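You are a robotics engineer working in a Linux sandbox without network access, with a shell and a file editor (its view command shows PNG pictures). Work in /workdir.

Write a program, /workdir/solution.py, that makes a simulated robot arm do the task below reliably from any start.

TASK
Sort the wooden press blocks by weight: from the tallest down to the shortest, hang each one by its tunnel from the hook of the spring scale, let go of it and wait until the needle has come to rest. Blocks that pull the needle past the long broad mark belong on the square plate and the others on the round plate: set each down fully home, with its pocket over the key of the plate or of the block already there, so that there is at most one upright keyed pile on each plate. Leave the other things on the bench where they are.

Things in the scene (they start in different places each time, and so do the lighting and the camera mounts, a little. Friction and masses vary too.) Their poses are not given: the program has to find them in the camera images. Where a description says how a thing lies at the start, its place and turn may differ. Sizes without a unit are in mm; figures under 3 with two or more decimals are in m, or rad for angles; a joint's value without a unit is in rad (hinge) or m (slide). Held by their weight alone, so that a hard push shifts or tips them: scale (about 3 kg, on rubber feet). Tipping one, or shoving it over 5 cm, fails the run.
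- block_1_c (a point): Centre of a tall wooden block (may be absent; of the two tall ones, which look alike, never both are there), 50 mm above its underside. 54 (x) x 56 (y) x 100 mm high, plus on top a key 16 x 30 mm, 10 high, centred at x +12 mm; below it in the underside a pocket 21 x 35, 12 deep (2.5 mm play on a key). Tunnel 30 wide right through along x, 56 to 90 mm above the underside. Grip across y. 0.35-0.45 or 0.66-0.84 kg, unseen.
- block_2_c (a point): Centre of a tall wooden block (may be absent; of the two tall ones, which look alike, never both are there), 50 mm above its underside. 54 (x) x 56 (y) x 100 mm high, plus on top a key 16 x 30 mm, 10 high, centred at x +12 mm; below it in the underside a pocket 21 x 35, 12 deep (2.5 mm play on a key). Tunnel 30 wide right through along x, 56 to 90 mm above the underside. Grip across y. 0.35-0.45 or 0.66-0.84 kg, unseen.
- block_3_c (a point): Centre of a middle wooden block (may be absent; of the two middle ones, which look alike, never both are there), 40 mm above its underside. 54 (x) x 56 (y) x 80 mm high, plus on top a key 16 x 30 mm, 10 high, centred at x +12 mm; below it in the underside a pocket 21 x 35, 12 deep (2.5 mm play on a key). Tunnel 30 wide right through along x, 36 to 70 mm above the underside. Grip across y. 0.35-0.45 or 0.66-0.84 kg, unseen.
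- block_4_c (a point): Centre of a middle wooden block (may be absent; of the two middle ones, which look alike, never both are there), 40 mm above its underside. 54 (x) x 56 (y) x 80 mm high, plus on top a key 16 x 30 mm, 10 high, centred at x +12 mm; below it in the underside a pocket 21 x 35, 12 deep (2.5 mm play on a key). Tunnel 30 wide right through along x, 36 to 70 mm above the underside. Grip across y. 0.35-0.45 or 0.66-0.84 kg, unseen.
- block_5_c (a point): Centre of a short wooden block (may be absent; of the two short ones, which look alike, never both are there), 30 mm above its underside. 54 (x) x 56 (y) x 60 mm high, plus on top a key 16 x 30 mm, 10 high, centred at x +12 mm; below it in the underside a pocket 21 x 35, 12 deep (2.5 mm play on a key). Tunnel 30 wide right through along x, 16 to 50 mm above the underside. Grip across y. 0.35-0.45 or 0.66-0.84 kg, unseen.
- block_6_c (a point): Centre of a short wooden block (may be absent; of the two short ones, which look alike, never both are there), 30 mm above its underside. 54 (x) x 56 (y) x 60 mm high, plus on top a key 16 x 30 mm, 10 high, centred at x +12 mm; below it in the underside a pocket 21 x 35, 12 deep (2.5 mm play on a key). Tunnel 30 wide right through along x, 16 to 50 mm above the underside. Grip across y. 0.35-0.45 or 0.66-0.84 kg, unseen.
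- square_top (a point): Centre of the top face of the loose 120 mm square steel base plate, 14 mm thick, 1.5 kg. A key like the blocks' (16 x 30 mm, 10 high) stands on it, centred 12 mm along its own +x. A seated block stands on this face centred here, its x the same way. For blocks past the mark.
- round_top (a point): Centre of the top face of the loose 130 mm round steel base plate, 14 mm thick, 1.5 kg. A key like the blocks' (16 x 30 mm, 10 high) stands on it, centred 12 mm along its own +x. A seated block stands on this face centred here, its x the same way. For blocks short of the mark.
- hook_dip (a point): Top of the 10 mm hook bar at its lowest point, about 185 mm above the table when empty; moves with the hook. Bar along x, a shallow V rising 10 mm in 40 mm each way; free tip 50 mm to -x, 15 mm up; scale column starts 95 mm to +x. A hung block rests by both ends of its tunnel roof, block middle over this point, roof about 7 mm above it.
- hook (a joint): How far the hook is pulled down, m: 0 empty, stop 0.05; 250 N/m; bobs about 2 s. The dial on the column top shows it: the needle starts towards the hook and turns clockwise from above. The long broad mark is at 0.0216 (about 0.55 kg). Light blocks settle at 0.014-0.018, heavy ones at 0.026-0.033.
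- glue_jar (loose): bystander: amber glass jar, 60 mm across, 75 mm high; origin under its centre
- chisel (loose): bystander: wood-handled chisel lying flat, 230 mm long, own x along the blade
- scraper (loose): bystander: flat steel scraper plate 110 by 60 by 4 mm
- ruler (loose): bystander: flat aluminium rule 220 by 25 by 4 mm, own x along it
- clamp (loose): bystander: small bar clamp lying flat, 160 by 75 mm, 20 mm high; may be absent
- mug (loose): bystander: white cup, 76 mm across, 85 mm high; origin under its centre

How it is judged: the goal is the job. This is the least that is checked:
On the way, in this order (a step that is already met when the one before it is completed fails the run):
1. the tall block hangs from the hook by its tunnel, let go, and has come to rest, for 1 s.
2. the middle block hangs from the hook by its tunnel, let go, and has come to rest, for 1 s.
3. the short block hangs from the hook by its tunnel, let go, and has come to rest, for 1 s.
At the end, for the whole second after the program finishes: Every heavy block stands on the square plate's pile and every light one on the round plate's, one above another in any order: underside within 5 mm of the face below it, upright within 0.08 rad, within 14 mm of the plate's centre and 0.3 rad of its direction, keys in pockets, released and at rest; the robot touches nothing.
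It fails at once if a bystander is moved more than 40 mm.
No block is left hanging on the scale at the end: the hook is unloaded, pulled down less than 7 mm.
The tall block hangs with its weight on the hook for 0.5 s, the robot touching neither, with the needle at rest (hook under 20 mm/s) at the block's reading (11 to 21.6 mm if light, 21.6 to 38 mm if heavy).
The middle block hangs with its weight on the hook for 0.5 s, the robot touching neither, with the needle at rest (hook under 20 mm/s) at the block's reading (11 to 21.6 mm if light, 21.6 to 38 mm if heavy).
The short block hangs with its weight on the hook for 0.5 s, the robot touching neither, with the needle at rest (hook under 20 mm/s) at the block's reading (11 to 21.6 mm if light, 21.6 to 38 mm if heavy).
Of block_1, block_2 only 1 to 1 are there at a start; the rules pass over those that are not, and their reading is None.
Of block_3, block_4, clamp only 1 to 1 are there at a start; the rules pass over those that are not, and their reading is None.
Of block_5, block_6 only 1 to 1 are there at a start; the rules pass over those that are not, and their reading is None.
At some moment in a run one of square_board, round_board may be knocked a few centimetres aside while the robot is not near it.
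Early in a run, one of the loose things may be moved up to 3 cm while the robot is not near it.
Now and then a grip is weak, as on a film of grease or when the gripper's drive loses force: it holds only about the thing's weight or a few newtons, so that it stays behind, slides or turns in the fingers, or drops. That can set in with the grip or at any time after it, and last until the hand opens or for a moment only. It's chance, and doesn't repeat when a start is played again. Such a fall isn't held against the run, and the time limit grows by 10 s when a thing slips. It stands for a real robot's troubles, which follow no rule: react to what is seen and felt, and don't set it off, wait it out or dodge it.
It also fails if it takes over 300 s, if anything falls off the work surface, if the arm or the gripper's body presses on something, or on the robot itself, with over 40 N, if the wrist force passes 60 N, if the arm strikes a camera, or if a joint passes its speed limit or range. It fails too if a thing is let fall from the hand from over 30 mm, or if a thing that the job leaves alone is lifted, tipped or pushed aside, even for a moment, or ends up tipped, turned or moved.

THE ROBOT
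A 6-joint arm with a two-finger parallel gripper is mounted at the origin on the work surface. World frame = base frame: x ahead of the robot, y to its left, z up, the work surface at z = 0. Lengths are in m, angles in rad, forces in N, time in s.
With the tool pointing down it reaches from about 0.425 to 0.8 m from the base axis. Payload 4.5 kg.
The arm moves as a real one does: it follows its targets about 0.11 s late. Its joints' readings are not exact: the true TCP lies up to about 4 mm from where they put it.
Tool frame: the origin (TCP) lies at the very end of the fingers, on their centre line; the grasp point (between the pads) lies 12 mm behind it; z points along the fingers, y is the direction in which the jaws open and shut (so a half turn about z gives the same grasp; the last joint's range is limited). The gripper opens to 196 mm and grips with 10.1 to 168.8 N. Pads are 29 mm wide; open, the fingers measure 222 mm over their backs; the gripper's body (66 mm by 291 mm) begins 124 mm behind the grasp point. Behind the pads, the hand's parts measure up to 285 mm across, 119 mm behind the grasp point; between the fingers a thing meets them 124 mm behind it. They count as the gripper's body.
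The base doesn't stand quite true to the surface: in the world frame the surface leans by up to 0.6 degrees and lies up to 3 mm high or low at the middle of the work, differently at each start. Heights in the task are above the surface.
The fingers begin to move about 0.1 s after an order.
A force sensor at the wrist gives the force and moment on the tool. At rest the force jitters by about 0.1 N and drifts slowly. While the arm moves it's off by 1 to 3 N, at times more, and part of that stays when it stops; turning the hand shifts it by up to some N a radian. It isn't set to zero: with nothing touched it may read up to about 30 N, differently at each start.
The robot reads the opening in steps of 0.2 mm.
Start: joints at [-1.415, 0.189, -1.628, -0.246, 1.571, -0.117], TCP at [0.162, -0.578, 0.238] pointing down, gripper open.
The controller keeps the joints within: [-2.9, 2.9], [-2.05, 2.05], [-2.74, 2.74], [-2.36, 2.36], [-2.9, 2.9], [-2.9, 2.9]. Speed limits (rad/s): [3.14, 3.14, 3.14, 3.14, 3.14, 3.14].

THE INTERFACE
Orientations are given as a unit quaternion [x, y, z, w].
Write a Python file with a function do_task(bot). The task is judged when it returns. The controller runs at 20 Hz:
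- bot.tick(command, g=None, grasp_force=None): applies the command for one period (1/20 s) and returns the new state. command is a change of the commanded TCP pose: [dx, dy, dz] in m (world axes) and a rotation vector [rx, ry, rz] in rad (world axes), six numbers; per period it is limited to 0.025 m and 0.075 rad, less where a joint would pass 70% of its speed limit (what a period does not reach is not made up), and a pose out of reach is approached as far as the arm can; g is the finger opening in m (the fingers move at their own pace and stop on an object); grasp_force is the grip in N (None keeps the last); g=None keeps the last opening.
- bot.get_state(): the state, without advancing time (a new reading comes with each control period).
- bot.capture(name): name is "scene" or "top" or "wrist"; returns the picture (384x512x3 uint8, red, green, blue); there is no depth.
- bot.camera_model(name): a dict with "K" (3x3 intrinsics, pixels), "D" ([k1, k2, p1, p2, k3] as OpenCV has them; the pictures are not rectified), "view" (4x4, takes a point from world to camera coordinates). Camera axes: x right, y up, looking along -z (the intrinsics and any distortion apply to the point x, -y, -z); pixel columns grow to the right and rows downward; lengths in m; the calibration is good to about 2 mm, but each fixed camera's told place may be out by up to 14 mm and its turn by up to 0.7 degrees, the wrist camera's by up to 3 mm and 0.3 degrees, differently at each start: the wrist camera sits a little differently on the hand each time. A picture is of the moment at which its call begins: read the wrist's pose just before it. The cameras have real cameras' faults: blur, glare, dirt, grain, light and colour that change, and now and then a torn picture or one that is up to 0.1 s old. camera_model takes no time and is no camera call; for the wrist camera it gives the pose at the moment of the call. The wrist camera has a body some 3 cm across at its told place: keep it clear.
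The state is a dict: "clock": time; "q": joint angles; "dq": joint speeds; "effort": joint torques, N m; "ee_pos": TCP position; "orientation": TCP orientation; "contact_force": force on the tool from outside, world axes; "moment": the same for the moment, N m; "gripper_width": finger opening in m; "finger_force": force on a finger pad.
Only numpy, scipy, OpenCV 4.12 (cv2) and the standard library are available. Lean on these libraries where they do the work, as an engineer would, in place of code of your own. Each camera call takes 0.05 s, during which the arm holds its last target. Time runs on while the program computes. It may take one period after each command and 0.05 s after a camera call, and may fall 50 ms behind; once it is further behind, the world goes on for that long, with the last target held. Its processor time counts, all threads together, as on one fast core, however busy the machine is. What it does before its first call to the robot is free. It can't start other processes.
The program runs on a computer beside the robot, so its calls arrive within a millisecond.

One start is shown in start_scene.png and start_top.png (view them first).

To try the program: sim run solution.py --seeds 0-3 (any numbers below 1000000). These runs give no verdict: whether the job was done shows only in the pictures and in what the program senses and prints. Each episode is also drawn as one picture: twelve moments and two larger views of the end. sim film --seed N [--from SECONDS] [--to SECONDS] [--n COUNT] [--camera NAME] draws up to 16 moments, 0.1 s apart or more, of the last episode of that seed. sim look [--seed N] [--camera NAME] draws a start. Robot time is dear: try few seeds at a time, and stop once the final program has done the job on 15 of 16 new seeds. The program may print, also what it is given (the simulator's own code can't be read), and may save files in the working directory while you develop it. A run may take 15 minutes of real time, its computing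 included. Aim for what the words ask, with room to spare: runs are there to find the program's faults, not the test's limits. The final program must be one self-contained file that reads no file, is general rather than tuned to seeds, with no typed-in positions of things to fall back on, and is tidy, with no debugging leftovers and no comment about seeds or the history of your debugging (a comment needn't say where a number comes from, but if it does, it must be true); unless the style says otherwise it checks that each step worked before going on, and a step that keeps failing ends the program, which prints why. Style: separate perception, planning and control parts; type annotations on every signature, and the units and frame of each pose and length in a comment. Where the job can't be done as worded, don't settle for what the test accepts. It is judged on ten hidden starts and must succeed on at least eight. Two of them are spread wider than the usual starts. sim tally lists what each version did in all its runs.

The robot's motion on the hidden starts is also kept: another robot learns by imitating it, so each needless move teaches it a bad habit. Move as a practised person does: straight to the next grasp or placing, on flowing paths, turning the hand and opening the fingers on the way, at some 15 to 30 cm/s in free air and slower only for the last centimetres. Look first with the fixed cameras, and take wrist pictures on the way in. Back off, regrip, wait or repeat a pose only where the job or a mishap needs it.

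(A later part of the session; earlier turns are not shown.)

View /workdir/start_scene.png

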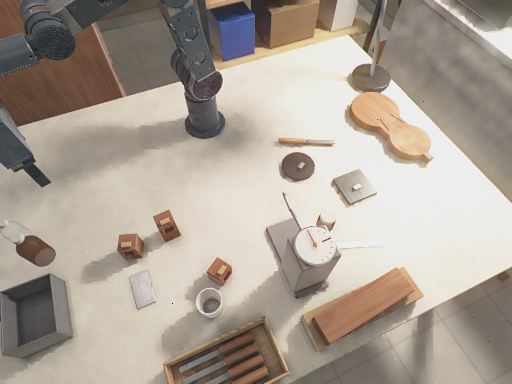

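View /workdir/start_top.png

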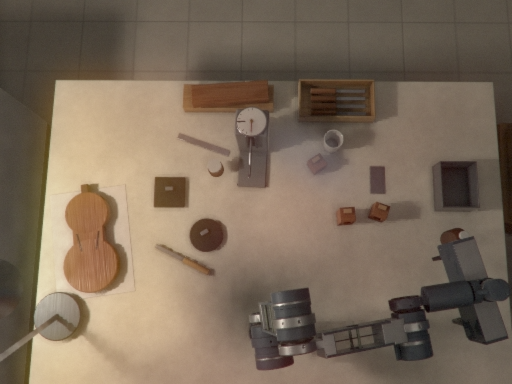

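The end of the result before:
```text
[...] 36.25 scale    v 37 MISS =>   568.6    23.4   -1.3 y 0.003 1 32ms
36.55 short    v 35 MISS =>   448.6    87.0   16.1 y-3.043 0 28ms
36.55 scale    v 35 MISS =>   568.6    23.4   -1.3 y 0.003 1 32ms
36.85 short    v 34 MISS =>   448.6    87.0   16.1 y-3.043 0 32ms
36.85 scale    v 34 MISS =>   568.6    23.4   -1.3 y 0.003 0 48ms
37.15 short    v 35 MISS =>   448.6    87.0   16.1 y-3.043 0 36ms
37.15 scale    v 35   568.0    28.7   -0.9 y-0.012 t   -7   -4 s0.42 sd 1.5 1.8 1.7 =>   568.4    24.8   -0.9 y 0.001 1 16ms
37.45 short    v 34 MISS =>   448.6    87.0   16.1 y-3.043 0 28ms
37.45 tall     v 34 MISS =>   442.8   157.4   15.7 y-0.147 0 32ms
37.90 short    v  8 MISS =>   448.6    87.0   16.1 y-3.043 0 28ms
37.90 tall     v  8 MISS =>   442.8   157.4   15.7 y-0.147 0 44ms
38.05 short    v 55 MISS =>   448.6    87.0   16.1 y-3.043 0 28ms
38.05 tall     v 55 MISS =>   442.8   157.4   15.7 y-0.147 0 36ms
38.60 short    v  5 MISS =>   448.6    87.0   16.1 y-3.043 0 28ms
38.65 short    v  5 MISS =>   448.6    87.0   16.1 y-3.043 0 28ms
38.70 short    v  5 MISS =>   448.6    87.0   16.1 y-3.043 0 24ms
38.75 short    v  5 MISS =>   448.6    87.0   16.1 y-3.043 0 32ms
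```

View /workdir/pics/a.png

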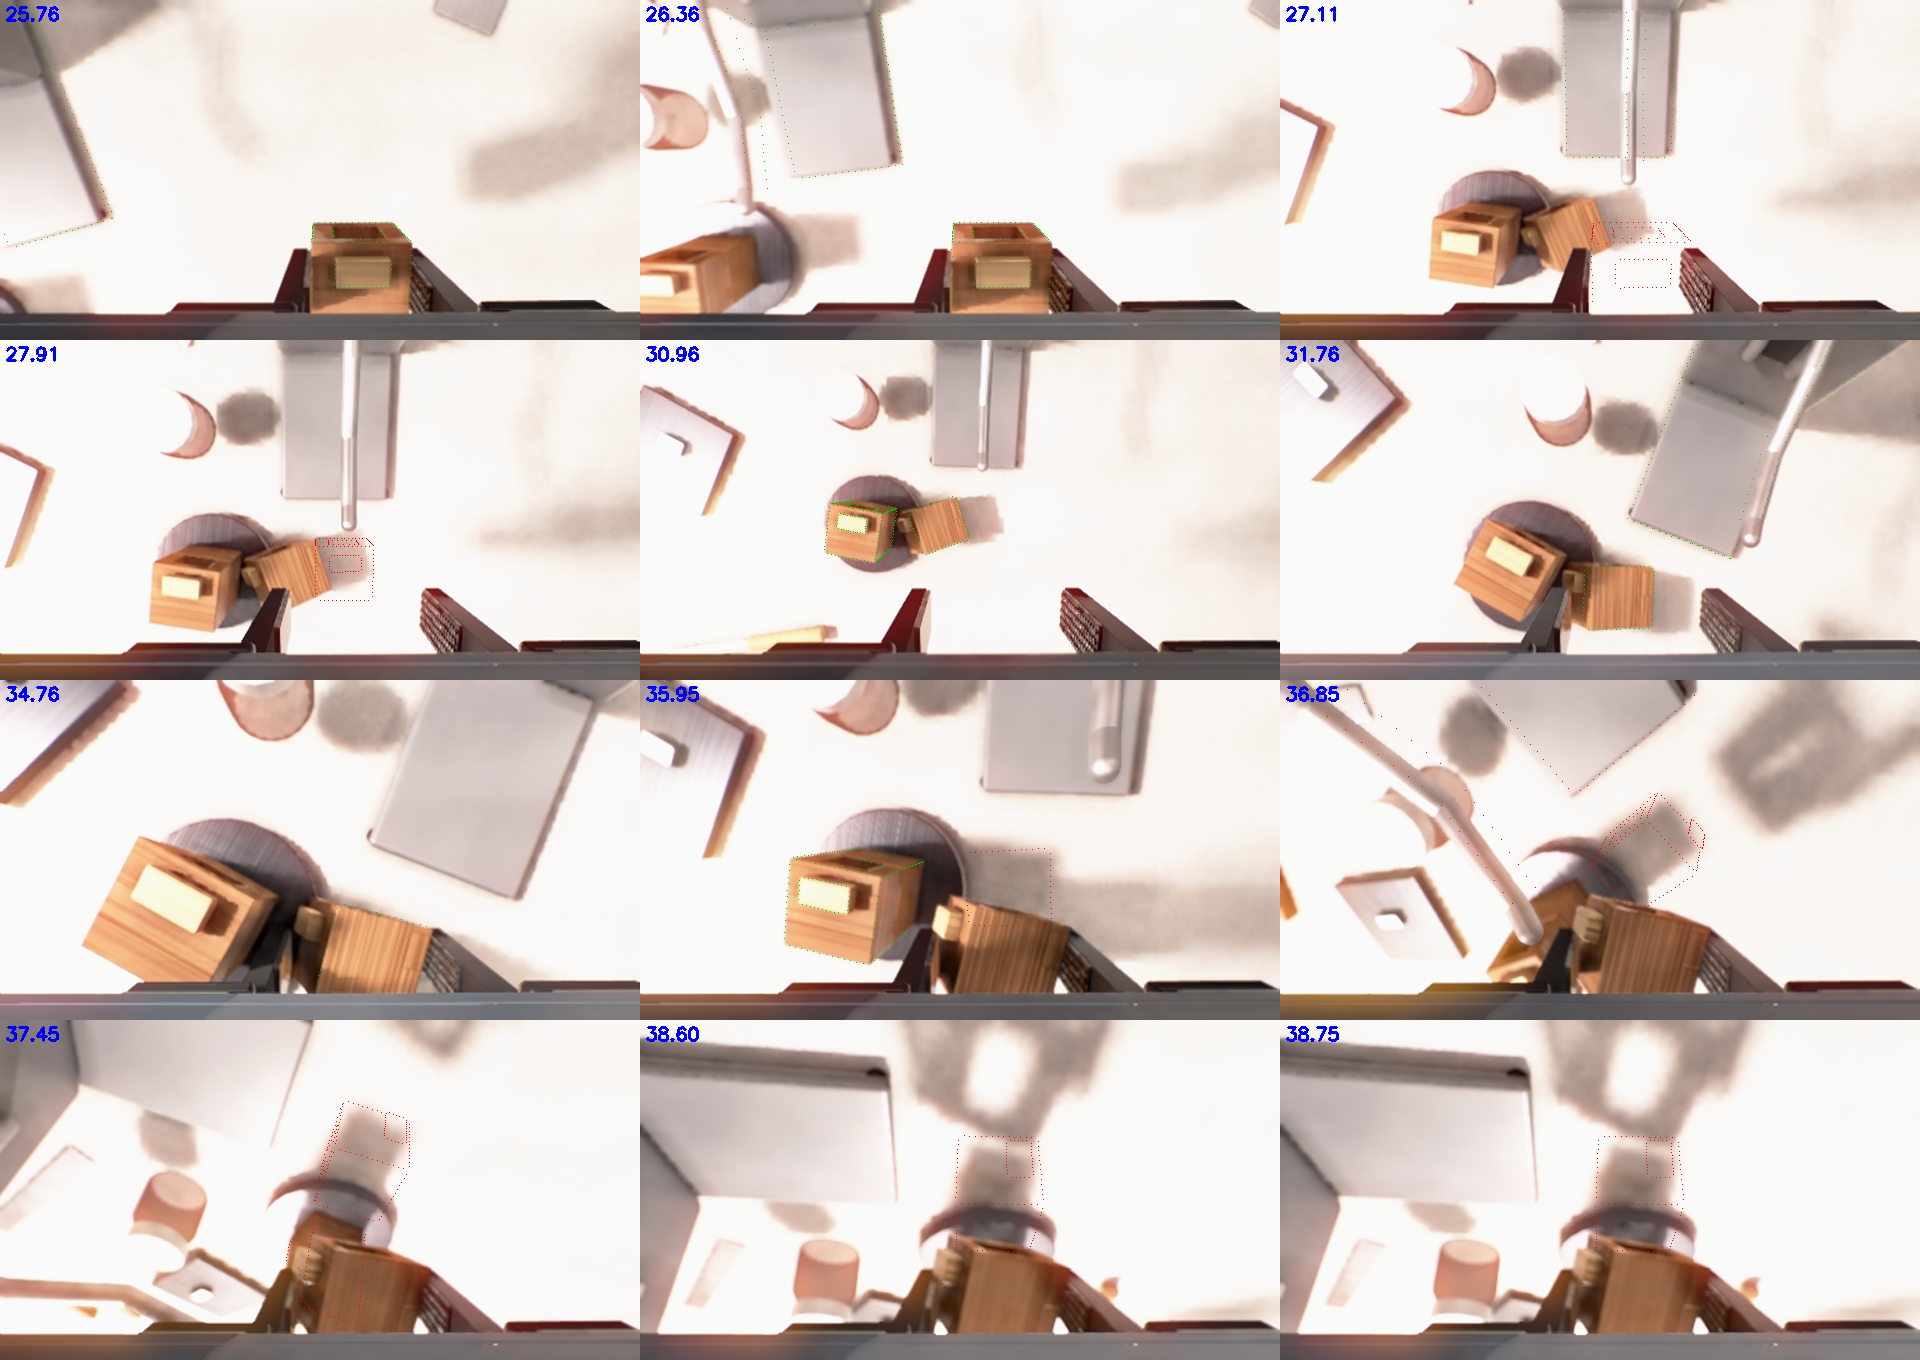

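```bash
cd /workdir; PYTHONPATH=dev python3 - <<'E'
from ed import sub
sub('src/d_world.py',
("        ends = [self.pose,","        best = max(fits, key=lambda fit: fit.evidence)"),
'''        foot = np.array([KEY_X, 0, self.shape.height])
        key = box_edges((foot - (*KEY_HALF, 0), foot + (*KEY_HALF, KEY_HEIGHT)), PLAIN, 0.002)
        shape = self.shape._replace(edges=np.concatenate([self.shape.edges, key]))
        ends = [self.pose]
        if abs(self.pose[2, 2]) < 0.5:
            ends.append(self.pose @ make_pose(shape.height * Z, np.pi * X))
        fits = [locate(view, shape, [end @ make_pose(turn=angle * Z)], 0.008, self.freedom, screens)
                for end in ends for angle in full_turn(4)]
''',
"if fit.score > 0.55), key","if fit.score > CLEARLY_SEEN), key",
("        noise = np.diag(np.r_[3","        self.add(Sighting"),
'''        noise = np.diag(np.r_[3 * [0.0005], 3 * [0.004]] ** 2)
        noise[:3, :3] += np.outer(velocity, velocity) * EXPOSURE_LAG ** 2
        noise *= 6 if self.shape is SCALE else 1
''')
sub('src/g_task.py',"False\n        self.arm.release(self.grip.opening)",'False\n        self.arm.release(max(self.grip.opening, min(self.arm.state["gripper_width"], self.grip.opening) + 0.015))')
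E
cat > dev/t3.py <<'E'
exec(open('/workdir/dev/common.py').read())
for seed,nm,t0,t1 in (('24','short',30,32),('21','tall',9,13),('21','tall',19.7,24),('30','middle',29.3,33),('30','short',53.6,57),('31','tall',6.3,7.5),('34','short',35,38),('32','middle',25,29)):
    ticks,shots,ev=load(seed);s=''
    for e in ev:
        if e['name']==nm and not e['held'] and t0<shots[e['shot']][1]['clock']<t1:
            T=Thing(BLOCKS[nm],e['pose'],LOOSE);T.tell_sides(evview(seed,shots,e),Boxes(*e['screens']));s+=' %.1f'%np.linalg.norm(difference(T.pose,e['pose'])[3:])
    print(seed,nm,s)
E
python3 dev/t3.py
```

```text
24 short  3.1 0.0 3.1 3.1
21 tall  0.0 0.0 0.0 0.0 0.0 0.0 0.0
21 tall  0.0 0.0 0.0 0.0 0.0 0.0 0.0 0.0 0.0 0.0
30 middle  0.0 0.0 0.0 0.0 0.0 0.0 0.0 0.0 0.0 0.0
30 short  0.0 0.0 0.0 0.0 0.0 0.0 0.0 0.0 0.0 0.0
31 tall  0.0 0.0 0.0 0.0
34 short  0.0 0.0 0.0 0.0 0.0 0.0 0.0 0.0 0.0 0.0
32 middle  0.0 0.0 0.0 0.0 0.0 0.0 0.0 0.0 0.0 0.0
```

```bash
cd /workdir; cat src/*.py > solution.py; awk 'length>120{print FILENAME": "FNR": "$0}' src/*.py; python3 - <<'E'
import ast,re
s=open('solution.py').read();t=ast.parse(s)
names=set()
for n in ast.walk(t):
    if isinstance(n,ast.FunctionDef):
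        names.add(n.name)
        a=n.args
        if n.returns is None or any(x.annotation is None and x.arg!='self' for x in a.args+([a.vararg] if a.vararg else [])): print('ann',n.name)
        if not ast.get_docstring(n): print('doc',n.name,n.lineno)
    elif isinstance(n,ast.ClassDef): names.add(n.name)
    elif isinstance(n,ast.Name) and isinstance(n.ctx,ast.Store): names.add(n.id)
    elif isinstance(n,ast.Attribute) and isinstance(n.ctx,ast.Store): names.add(n.attr)
    elif isinstance(n,ast.alias): names.add(n.asname or n.name)
print([n for n in names if len(re.findall(r'\b'+n+r'\b',s))<2])
E
grep -n -i -e seed -e debug -e 'open(' solution.py; wc -l solution.py
```

```text
src/e_plan.py: 12: SHOULDER_HEIGHT, UPPER_ARM, FOREARM, WRIST_LINK, SIDE_OFFSET, TOOL_LENGTH = 0.2644, 0.3739, 0.3106, 0.2245, 0.0701, 0.3176
src/e_plan.py: 127:     shadow = max(eye @ ahead + (BLOCK_HALF[0] - eye @ ahead) * (eye[2] + 0.04) / (eye[2] - z) for z in (0, shape.height))
src/g_task.py: 36:         """A wrist view taken from the tool frame to the world frame, given the TCP's pose (world frame) read with it."""
src/g_task.py: 114:         return hook_route(self.bench.scale.pose, self.block.shape, pull, self.bench.solids(self.block, self.bench.scale))
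doc __init__ 642
doc __init__ 727
doc __init__ 1206
doc __init__ 1214
doc __init__ 1373
doc look_out 1495
doc path 1570
doc path 1643
doc centre_on_dial 1666
doc path 1715
['annotations', 'do_task']
1871 solution.py
```

```bash
cd /workdir; PYTHONPATH=dev python3 - <<'E'
from ed import sub
sub('src/e_plan.py',("SHOULDER_HEIGHT, UPPER_ARM","WRIST_EYE ="),"SHOULDER_HEIGHT, UPPER_ARM, FOREARM = 0.2644, 0.3739, 0.3106\nWRIST_LINK, SIDE_OFFSET, TOOL_LENGTH = 0.2245, 0.0701, 0.3176\n",
("    shadow = max(","    back = float"),"    reach = eye @ ahead\n    shadow = max(reach + (BLOCK_HALF[0] - reach) * (eye[2] + 0.04) / (eye[2] - z) for z in (0, shape.height))\n")
sub('src/d_world.py','''freedom: Array = STANDING) -> None:
        self.shape = shape''','''freedom: Array = STANDING) -> None:
        """Start from a pose (m; world frame, or tool frame for a held block)."""
        self.shape = shape''')
sub('src/g_task.py',"A wrist view taken from the tool frame to the world frame, given the TCP's pose (world frame) read with it.","A wrist view (tool frame) in the world frame, given the TCP's pose (world frame) read with it.",
"        return hook_route(self.bench.scale.pose, self.block.shape, pull, self.bench.solids(self.block, self.bench.scale))","        scale = self.bench.scale\n        return hook_route(scale.pose, self.block.shape, pull, self.bench.solids(self.block, scale))")
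E
cat src/*.py > solution.py; awk 'length>120' solution.py; rm data/r_*; for s in 100 101 102 103; do sim run solution.py --seeds $s > dev/f$s.txt 2>&1 & done; wait; cat dev/f10[0-3].txt
```

```text
seed 100: ran (59.76 s, 1.36 s of it while the program computed)
  peaks (forces smoothed over 0.04 s; joint_speed as a share of its limit): {'wrist_N': 12.03, 'joint_speed': 0.51}
  printed:
    5.6 s, tall block: the grip gave way.
    The tall block pulls the hook down 15.1 mm; seated on the round plate.
    The middle block pulls the hook down 31.7 mm; seated on the square plate.
    The short block pulls the hook down 28.9 mm; seated on the square plate.
seed 100 drawn, picture: /workdir/pics/film_89_100.png
1 run
seed 101: ran (56.29 s, 1.34 s of it while the program computed)
  peaks (forces smoothed over 0.04 s; joint_speed as a share of its limit): {'wrist_N': 11.18, 'joint_speed': 0.29}
  printed:
    The tall block pulls the hook down 14.3 mm; seated on the round plate.
    The middle block pulls the hook down 28.9 mm; seated on the square plate.
    The short block pulls the hook down 15.4 mm; seated on the round plate.
seed 101 drawn, picture: /workdir/pics/film_88_101.png
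1 run
seed 102: ran (72.42 s, 2.32 s of it while the program computed)
  peaks (forces smoothed over 0.04 s; joint_speed as a share of its limit): {'wrist_N': 24.64, 'joint_speed': 0.41}
  printed:
    The tall block pulls the hook down 30.6 mm; seated on the square plate.
    The middle block pulls the hook down 30.0 mm; seated on the square plate.
    The short block pulls the hook down 25.4 mm; seated on the square plate.
seed 102 drawn, picture: /workdir/pics/film_86_102.png
1 run
seed 103: ran (35.24 s, 1.44 s of it while the program computed)
  peaks (forces smoothed over 0.04 s; joint_speed as a share of its limit): {'wrist_N': 11.28, 'joint_speed': 0.36}
  printed:
    The tall block pulls the hook down 27.1 mm; seated on the square plate.
    The short block pulls the hook down 31.1 mm; seated on the square plate.
seed 103 drawn, picture: /workdir/pics/film_87_103.png
1 run
```

```bash
cd /workdir; cat > dev/ends.py <<'E'
import cv2,glob,sys,os,numpy as np
L=[]
for s in sys.argv[1:]:
    f=max(glob.glob(f'pics/film_*_{s}.png'),key=os.path.getmtime);im=cv2.imread(f)
    side=np.vstack([im[:225,:300],im[450:675,900:]]);L.append(cv2.putText(np.hstack([side,im[675:,:600]]),s,(700,420),0,1.3,(0,255,255),3))
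L+=[L[0]*0]*(len(L)%2)
cv2.imwrite('pics/a.png',np.vstack([np.hstack(L[k:k+2]) for k in range(0,len(L),2)]))
E
python3 dev/ends.py 100 101 102 103
```

View /workdir/pics/a.png

View /workdir/pics/film_86_102.png

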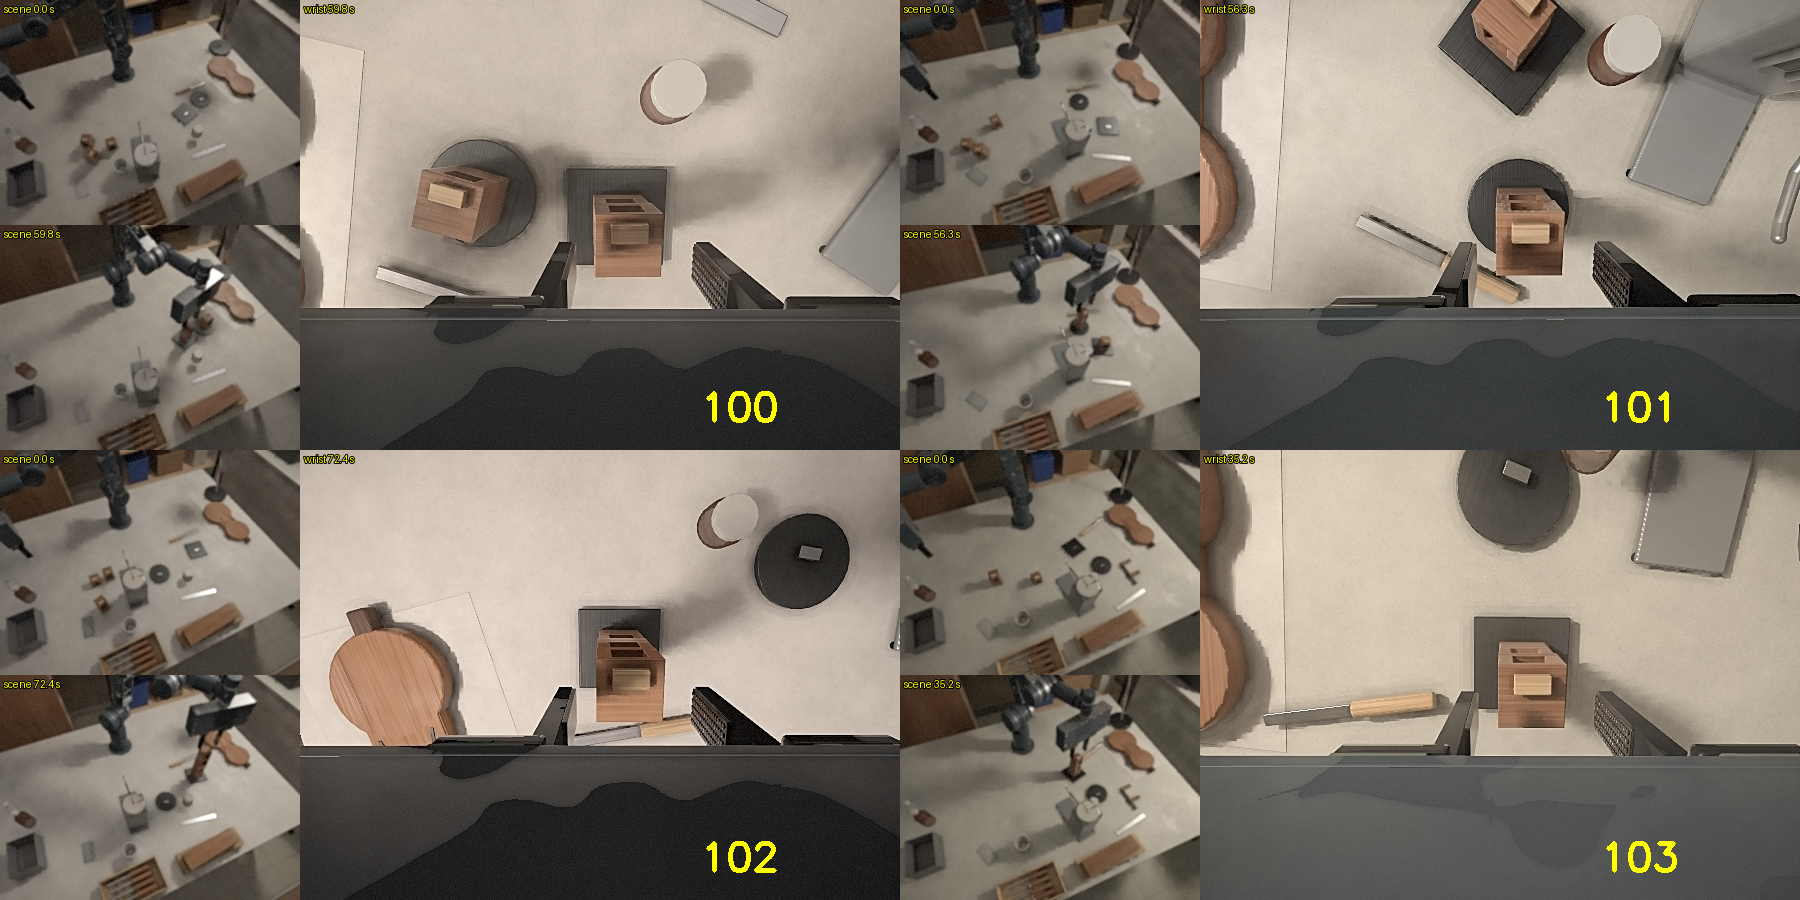

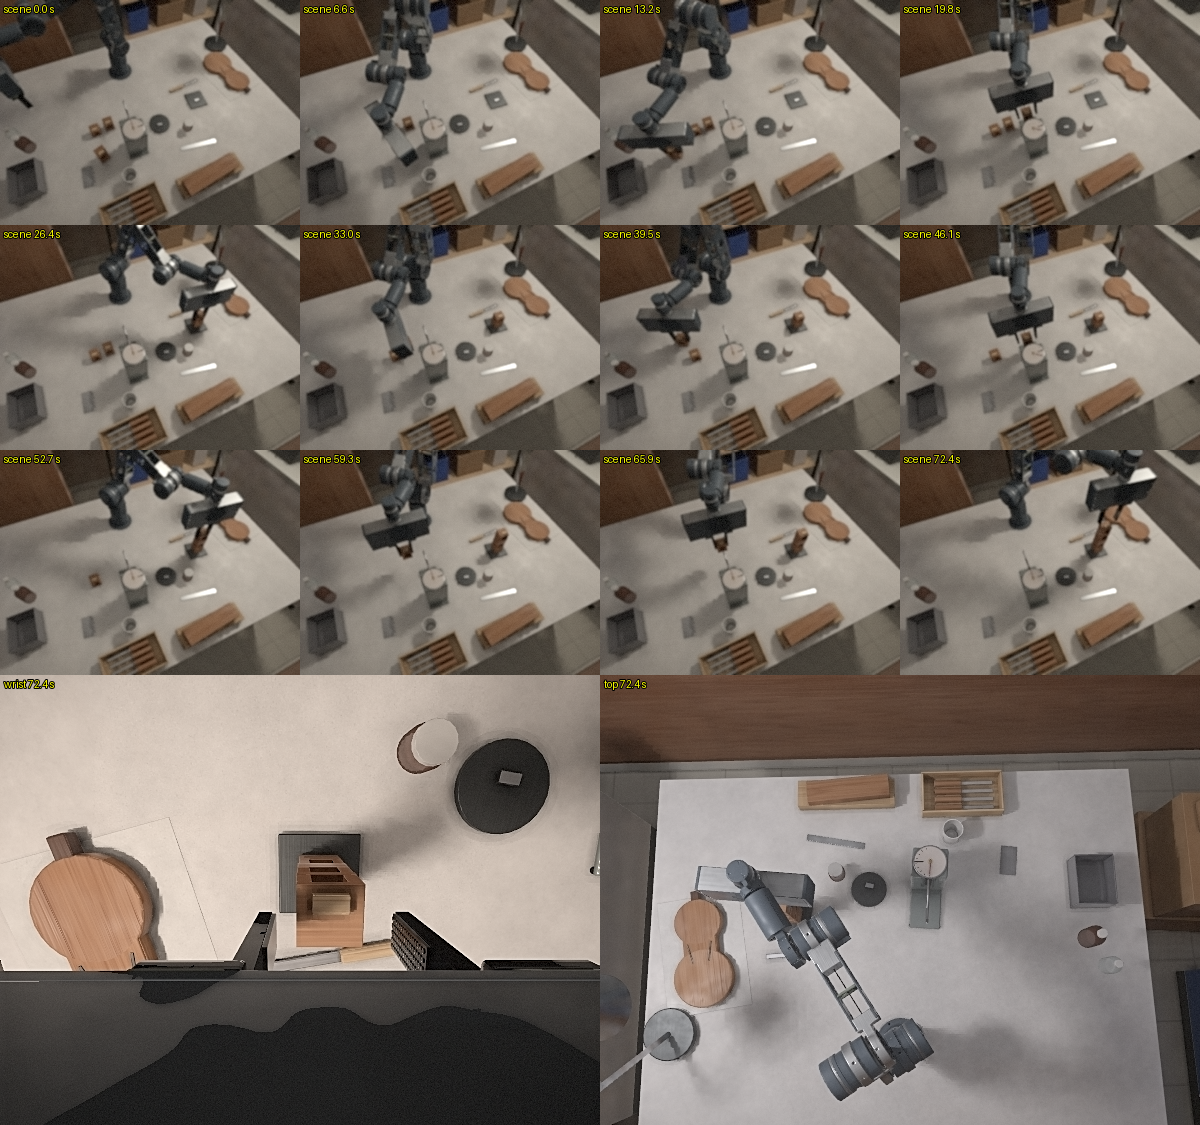

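```bash
cd /workdir; for s in 104 105 106 107 108 109; do sim run solution.py --seeds $s > dev/f$s.txt 2>&1 & [ $s = 106 ] && wait; done; wait; cat dev/f10[4-9].txt | grep -v -e '^1 run' -e printed: -e drawn| sed 's/(forces smoothed.*limit)//'; python3 dev/ends.py 104 105 106 107 108 109
```

View /workdir/pics/a.png

```text
seed 104: ran (55.45 s, 1.25 s of it while the program computed)
  peaks : {'wrist_N': 13.17, 'joint_speed': 0.43}
    The tall block pulls the hook down 29.1 mm; seated on the square plate.
    The middle block pulls the hook down 16.9 mm; seated on the round plate.
    The short block pulls the hook down 16.6 mm; seated on the round plate.
seed 105: ran (57.13 s, 1.33 s of it while the program computed)
  peaks : {'wrist_N': 12.92, 'joint_speed': 0.37}
    12.1 s, tall block: the grip gave way.
    The tall block pulls the hook down 13.7 mm; seated on the round plate.
    22.7 s, middle block: the grip gave way.
    The middle block pulls the hook down 13.7 mm; seated on the round plate.
    The short block pulls the hook down 28.0 mm; seated on the square plate.
seed 106: ran (58.26 s, 1.61 s of it while the program computed)
  peaks : {'wrist_N': 12.95, 'joint_speed': 0.49}
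    The tall block pulls the hook down 28.0 mm; seated on the square plate.
    31.6 s, middle block: the grip gave way.
    The middle block pulls the hook down 16.0 mm; seated on the round plate.
    The short block pulls the hook down 16.0 mm; seated on the round plate.
seed 107: ran (54.17 s, 1.17 s of it while the program computed)
  peaks : {'wrist_N': 11.34, 'joint_speed': 0.37}
    The tall block pulls the hook down 14.9 mm; seated on the round plate.
    The middle block pulls the hook down 13.1 mm; seated on the round plate.
    The short block pulls the hook down 28.0 mm; seated on the square plate.
seed 108: ran (58.04 s, 1.19 s of it while the program computed)
  peaks : {'wrist_N': 18.12, 'joint_speed': 0.42}
    12.4 s, tall block: the grip gave way.
    14.8 s, tall block: the grip gave way.
    The tall block pulls the hook down 27.4 mm; seated on the square plate.
    The middle block pulls the hook down 14.0 mm; seated on the round plate.
    The short block pulls the hook down 14.0 mm; seated on the round plate.
seed 109: ran (61.09 s, 1.09 s of it while the program computed)
  peaks : {'wrist_N': 16.66, 'joint_speed': 0.46}
    5.4 s, tall block: the block slid in the fingers.
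    The tall block pulls the hook down 28.9 mm; seated on the square plate.
    The middle block pulls the hook down 30.3 mm; seated on the square plate.
    The short block pulls the hook down 13.7 mm; seated on the round plate.
```

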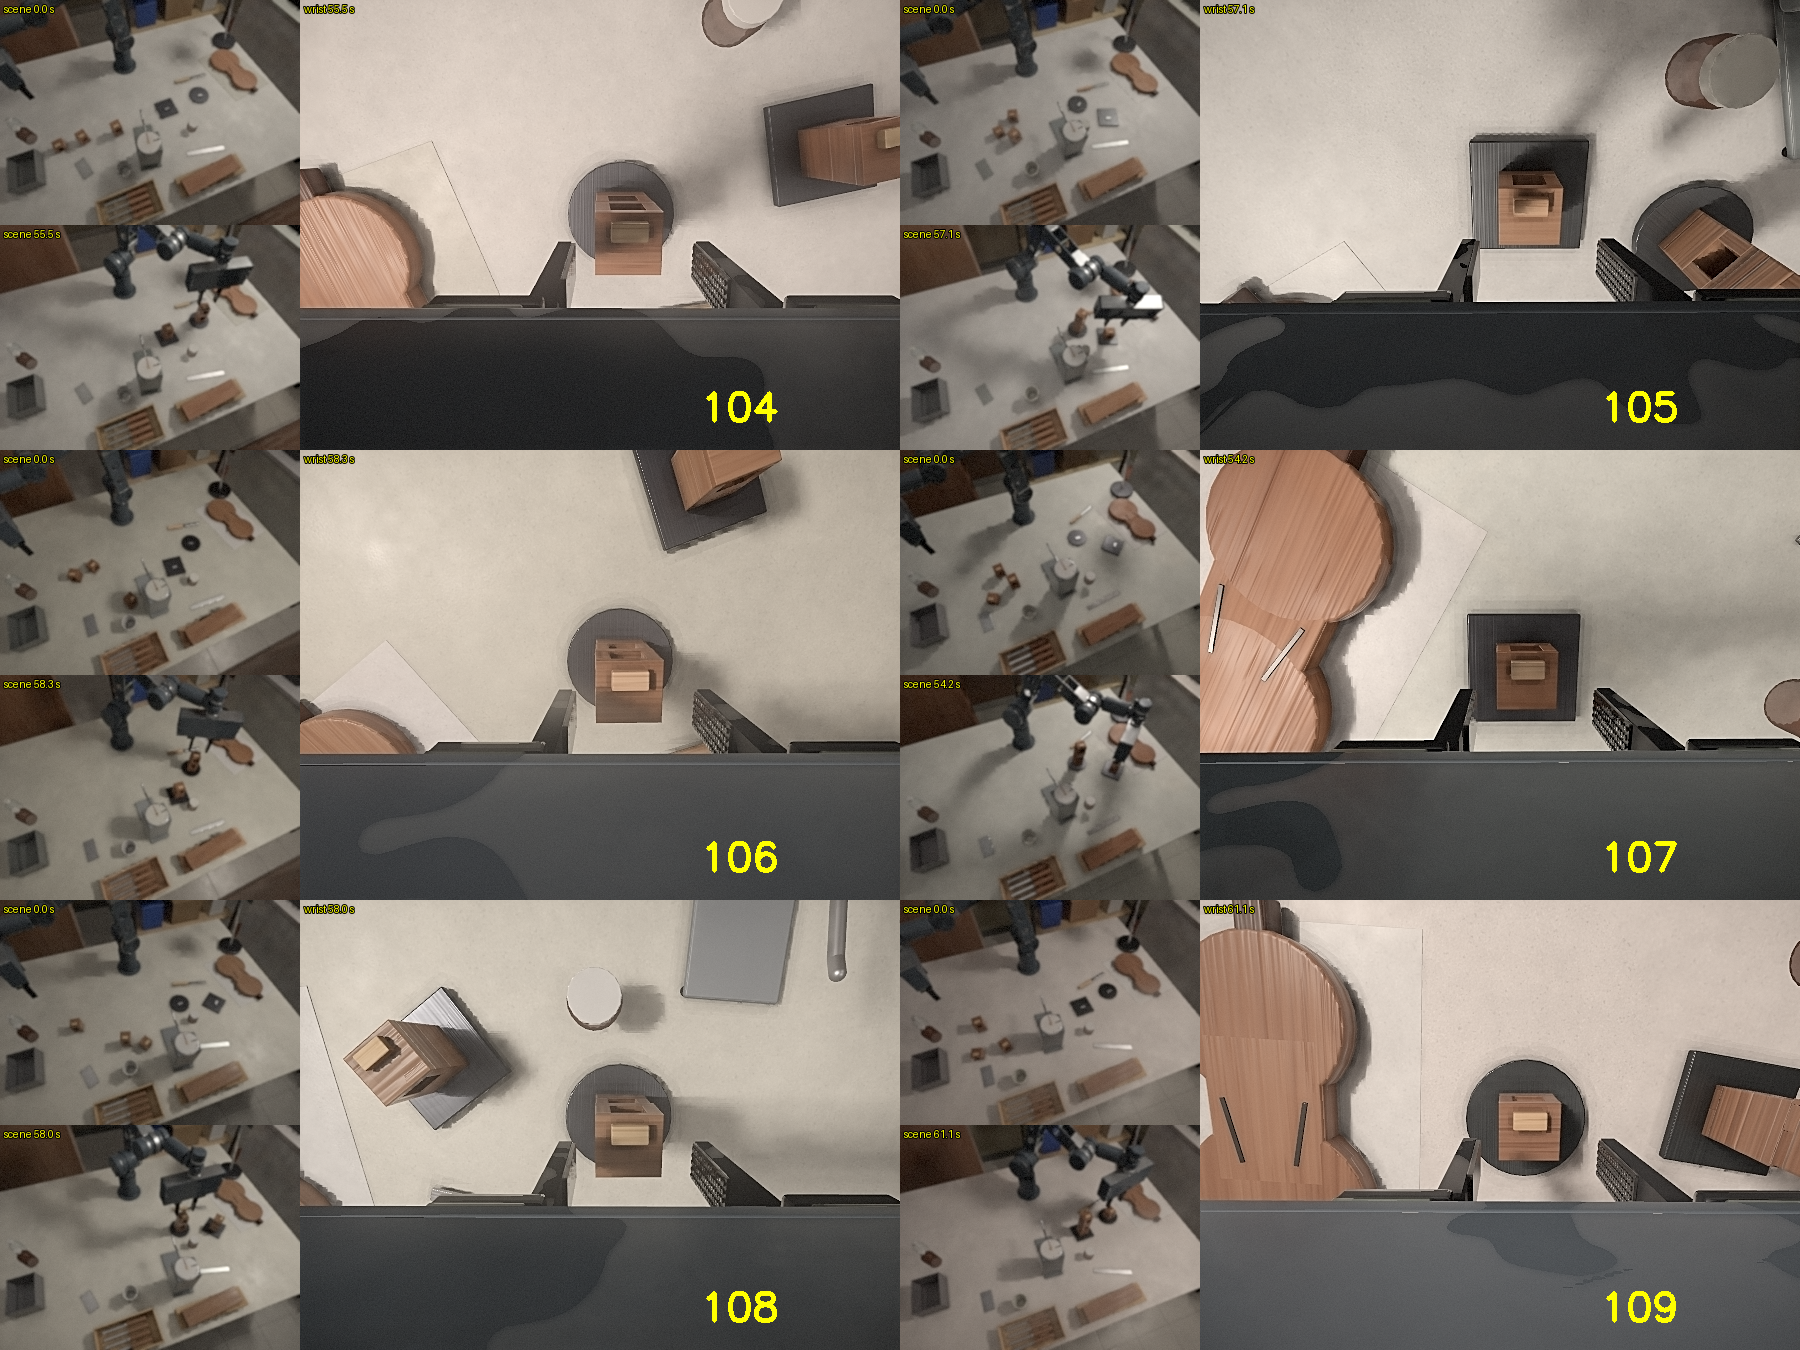

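```bash
cd /workdir; for s in 110 111 112 113 114 115; do sim run solution.py --seeds $s > dev/f$s.txt 2>&1 & [ $s = 112 ] && wait; done; wait; cat dev/f11[0-5].txt | grep -v -e '^1 run' -e printed: -e drawn| sed 's/(forces smoothed.*limit)//'; python3 dev/ends.py 110 111 112 113 114 115; sim tally | tail -8
```

View /workdir/pics/a.png

```text
seed 110: ran (59.89 s, 1.44 s of it while the program computed)
  peaks : {'wrist_N': 9.75, 'joint_speed': 0.31}
    The tall block pulls the hook down 30.3 mm; seated on the square plate.
    The middle block pulls the hook down 15.4 mm; seated on the round plate.
    40.0 s, short block: the block slid in the fingers.
    49.8 s, short block: the grip gave way.
    The short block pulls the hook down 14.3 mm; seated on the round plate.
seed 111: ran (36.92 s, 1.47 s of it while the program computed)
  peaks : {'wrist_N': 16.79, 'joint_speed': 0.41}
    The tall block pulls the hook down 16.3 mm; seated on the round plate.
    The short block pulls the hook down 30.3 mm; seated on the square plate.
seed 112: ran (64.01 s, 1.71 s of it while the program computed)
  peaks : {'wrist_N': 11.21, 'joint_speed': 0.4}
    The tall block pulls the hook down 16.9 mm; seated on the round plate.
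    The middle block pulls the hook down 32.6 mm; seated on the square plate.
    The short block pulls the hook down 16.6 mm; seated on the round plate.
seed 113: ran (64.56 s, 1.46 s of it while the program computed)
  peaks : {'wrist_N': 10.91, 'joint_speed': 0.57}
    The tall block pulls the hook down 28.9 mm; seated on the square plate.
    32.4 s, middle block: the grip leaves the hand no room at the pile.
    The middle block pulls the hook down 16.9 mm; seated on the round plate.
    The short block pulls the hook down 13.1 mm; seated on the round plate.
seed 114: ran (52.27 s, 1.27 s of it while the program computed)
  peaks : {'wrist_N': 16.76, 'joint_speed': 0.45}
    The tall block pulls the hook down 26.6 mm; seated on the square plate.
    The middle block pulls the hook down 27.4 mm; seated on the square plate.
    The short block pulls the hook down 13.7 mm; seated on the round plate.
seed 115: ran (33.88 s, 1.08 s of it while the program computed)
  peaks : {'wrist_N': 16.09, 'joint_speed': 0.44}
    The tall block pulls the hook down 15.1 mm; seated on the round plate.
    The short block pulls the hook down 16.9 mm; seated on the round plate.
version 56, dev/w30.py: 1 runs, on seeds 30; peak wrist force 12 N, highest fall 0 mm, largest shift of a thing to be left alone 0 mm
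version 57, dev/w34.py: 1 runs, on seeds 34; peak wrist force 11 N, highest fall 0 mm, largest shift of a thing to be left alone 0 mm
version 58, dev/w33.py: 1 runs, on seeds 33; peak wrist force 13 N, highest fall 0 mm, largest shift of a thing to be left alone 0 mm
version 59, dev/w35.py: 1 runs, on seeds 35; peak wrist force 10 N, highest fall 0 mm, largest shift of a thing to be left alone 0 mm
version 60, dev/w35.py: 1 runs, on seeds 35; peak wrist force 13 N, highest fall 0 mm, largest shift of a thing to be left alone 0 mm
version 61, dev/w21.py: 1 runs, on seeds 21; peak wrist force 10 N, highest fall 76 mm, largest shift of a thing to be left alone 0 mm
version 62, dev/w24.py: 1 runs, on seeds 24; peak wrist force 12 N, highest fall 142 mm, largest shift of a thing to be left alone 230 mm
version 63, solution.py as it stands: 16 runs, on seeds 100-115; peak wrist force 25 N, highest fall 0 mm, largest shift of a thing to be left alone 0 mm
```

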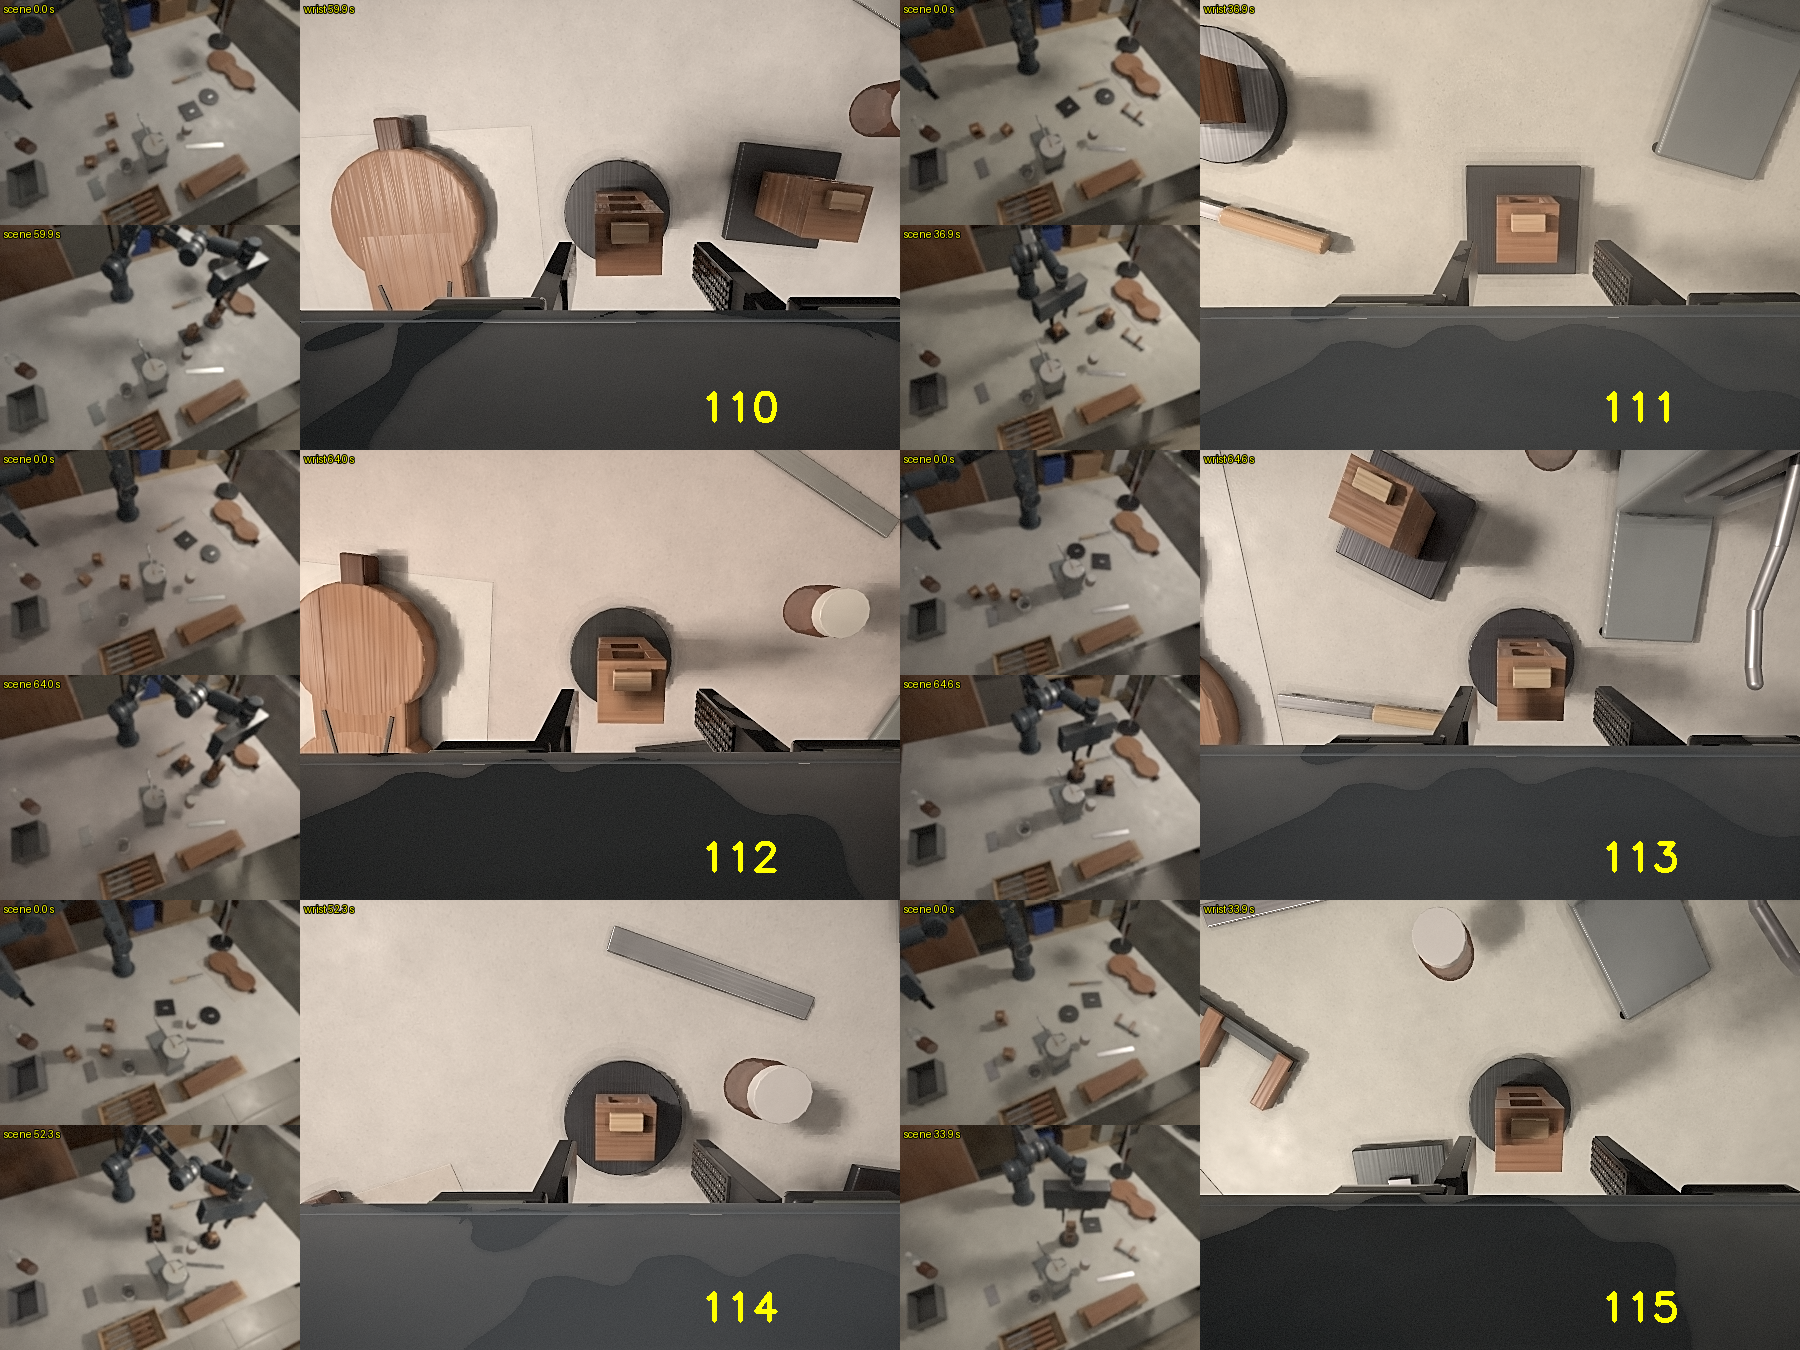

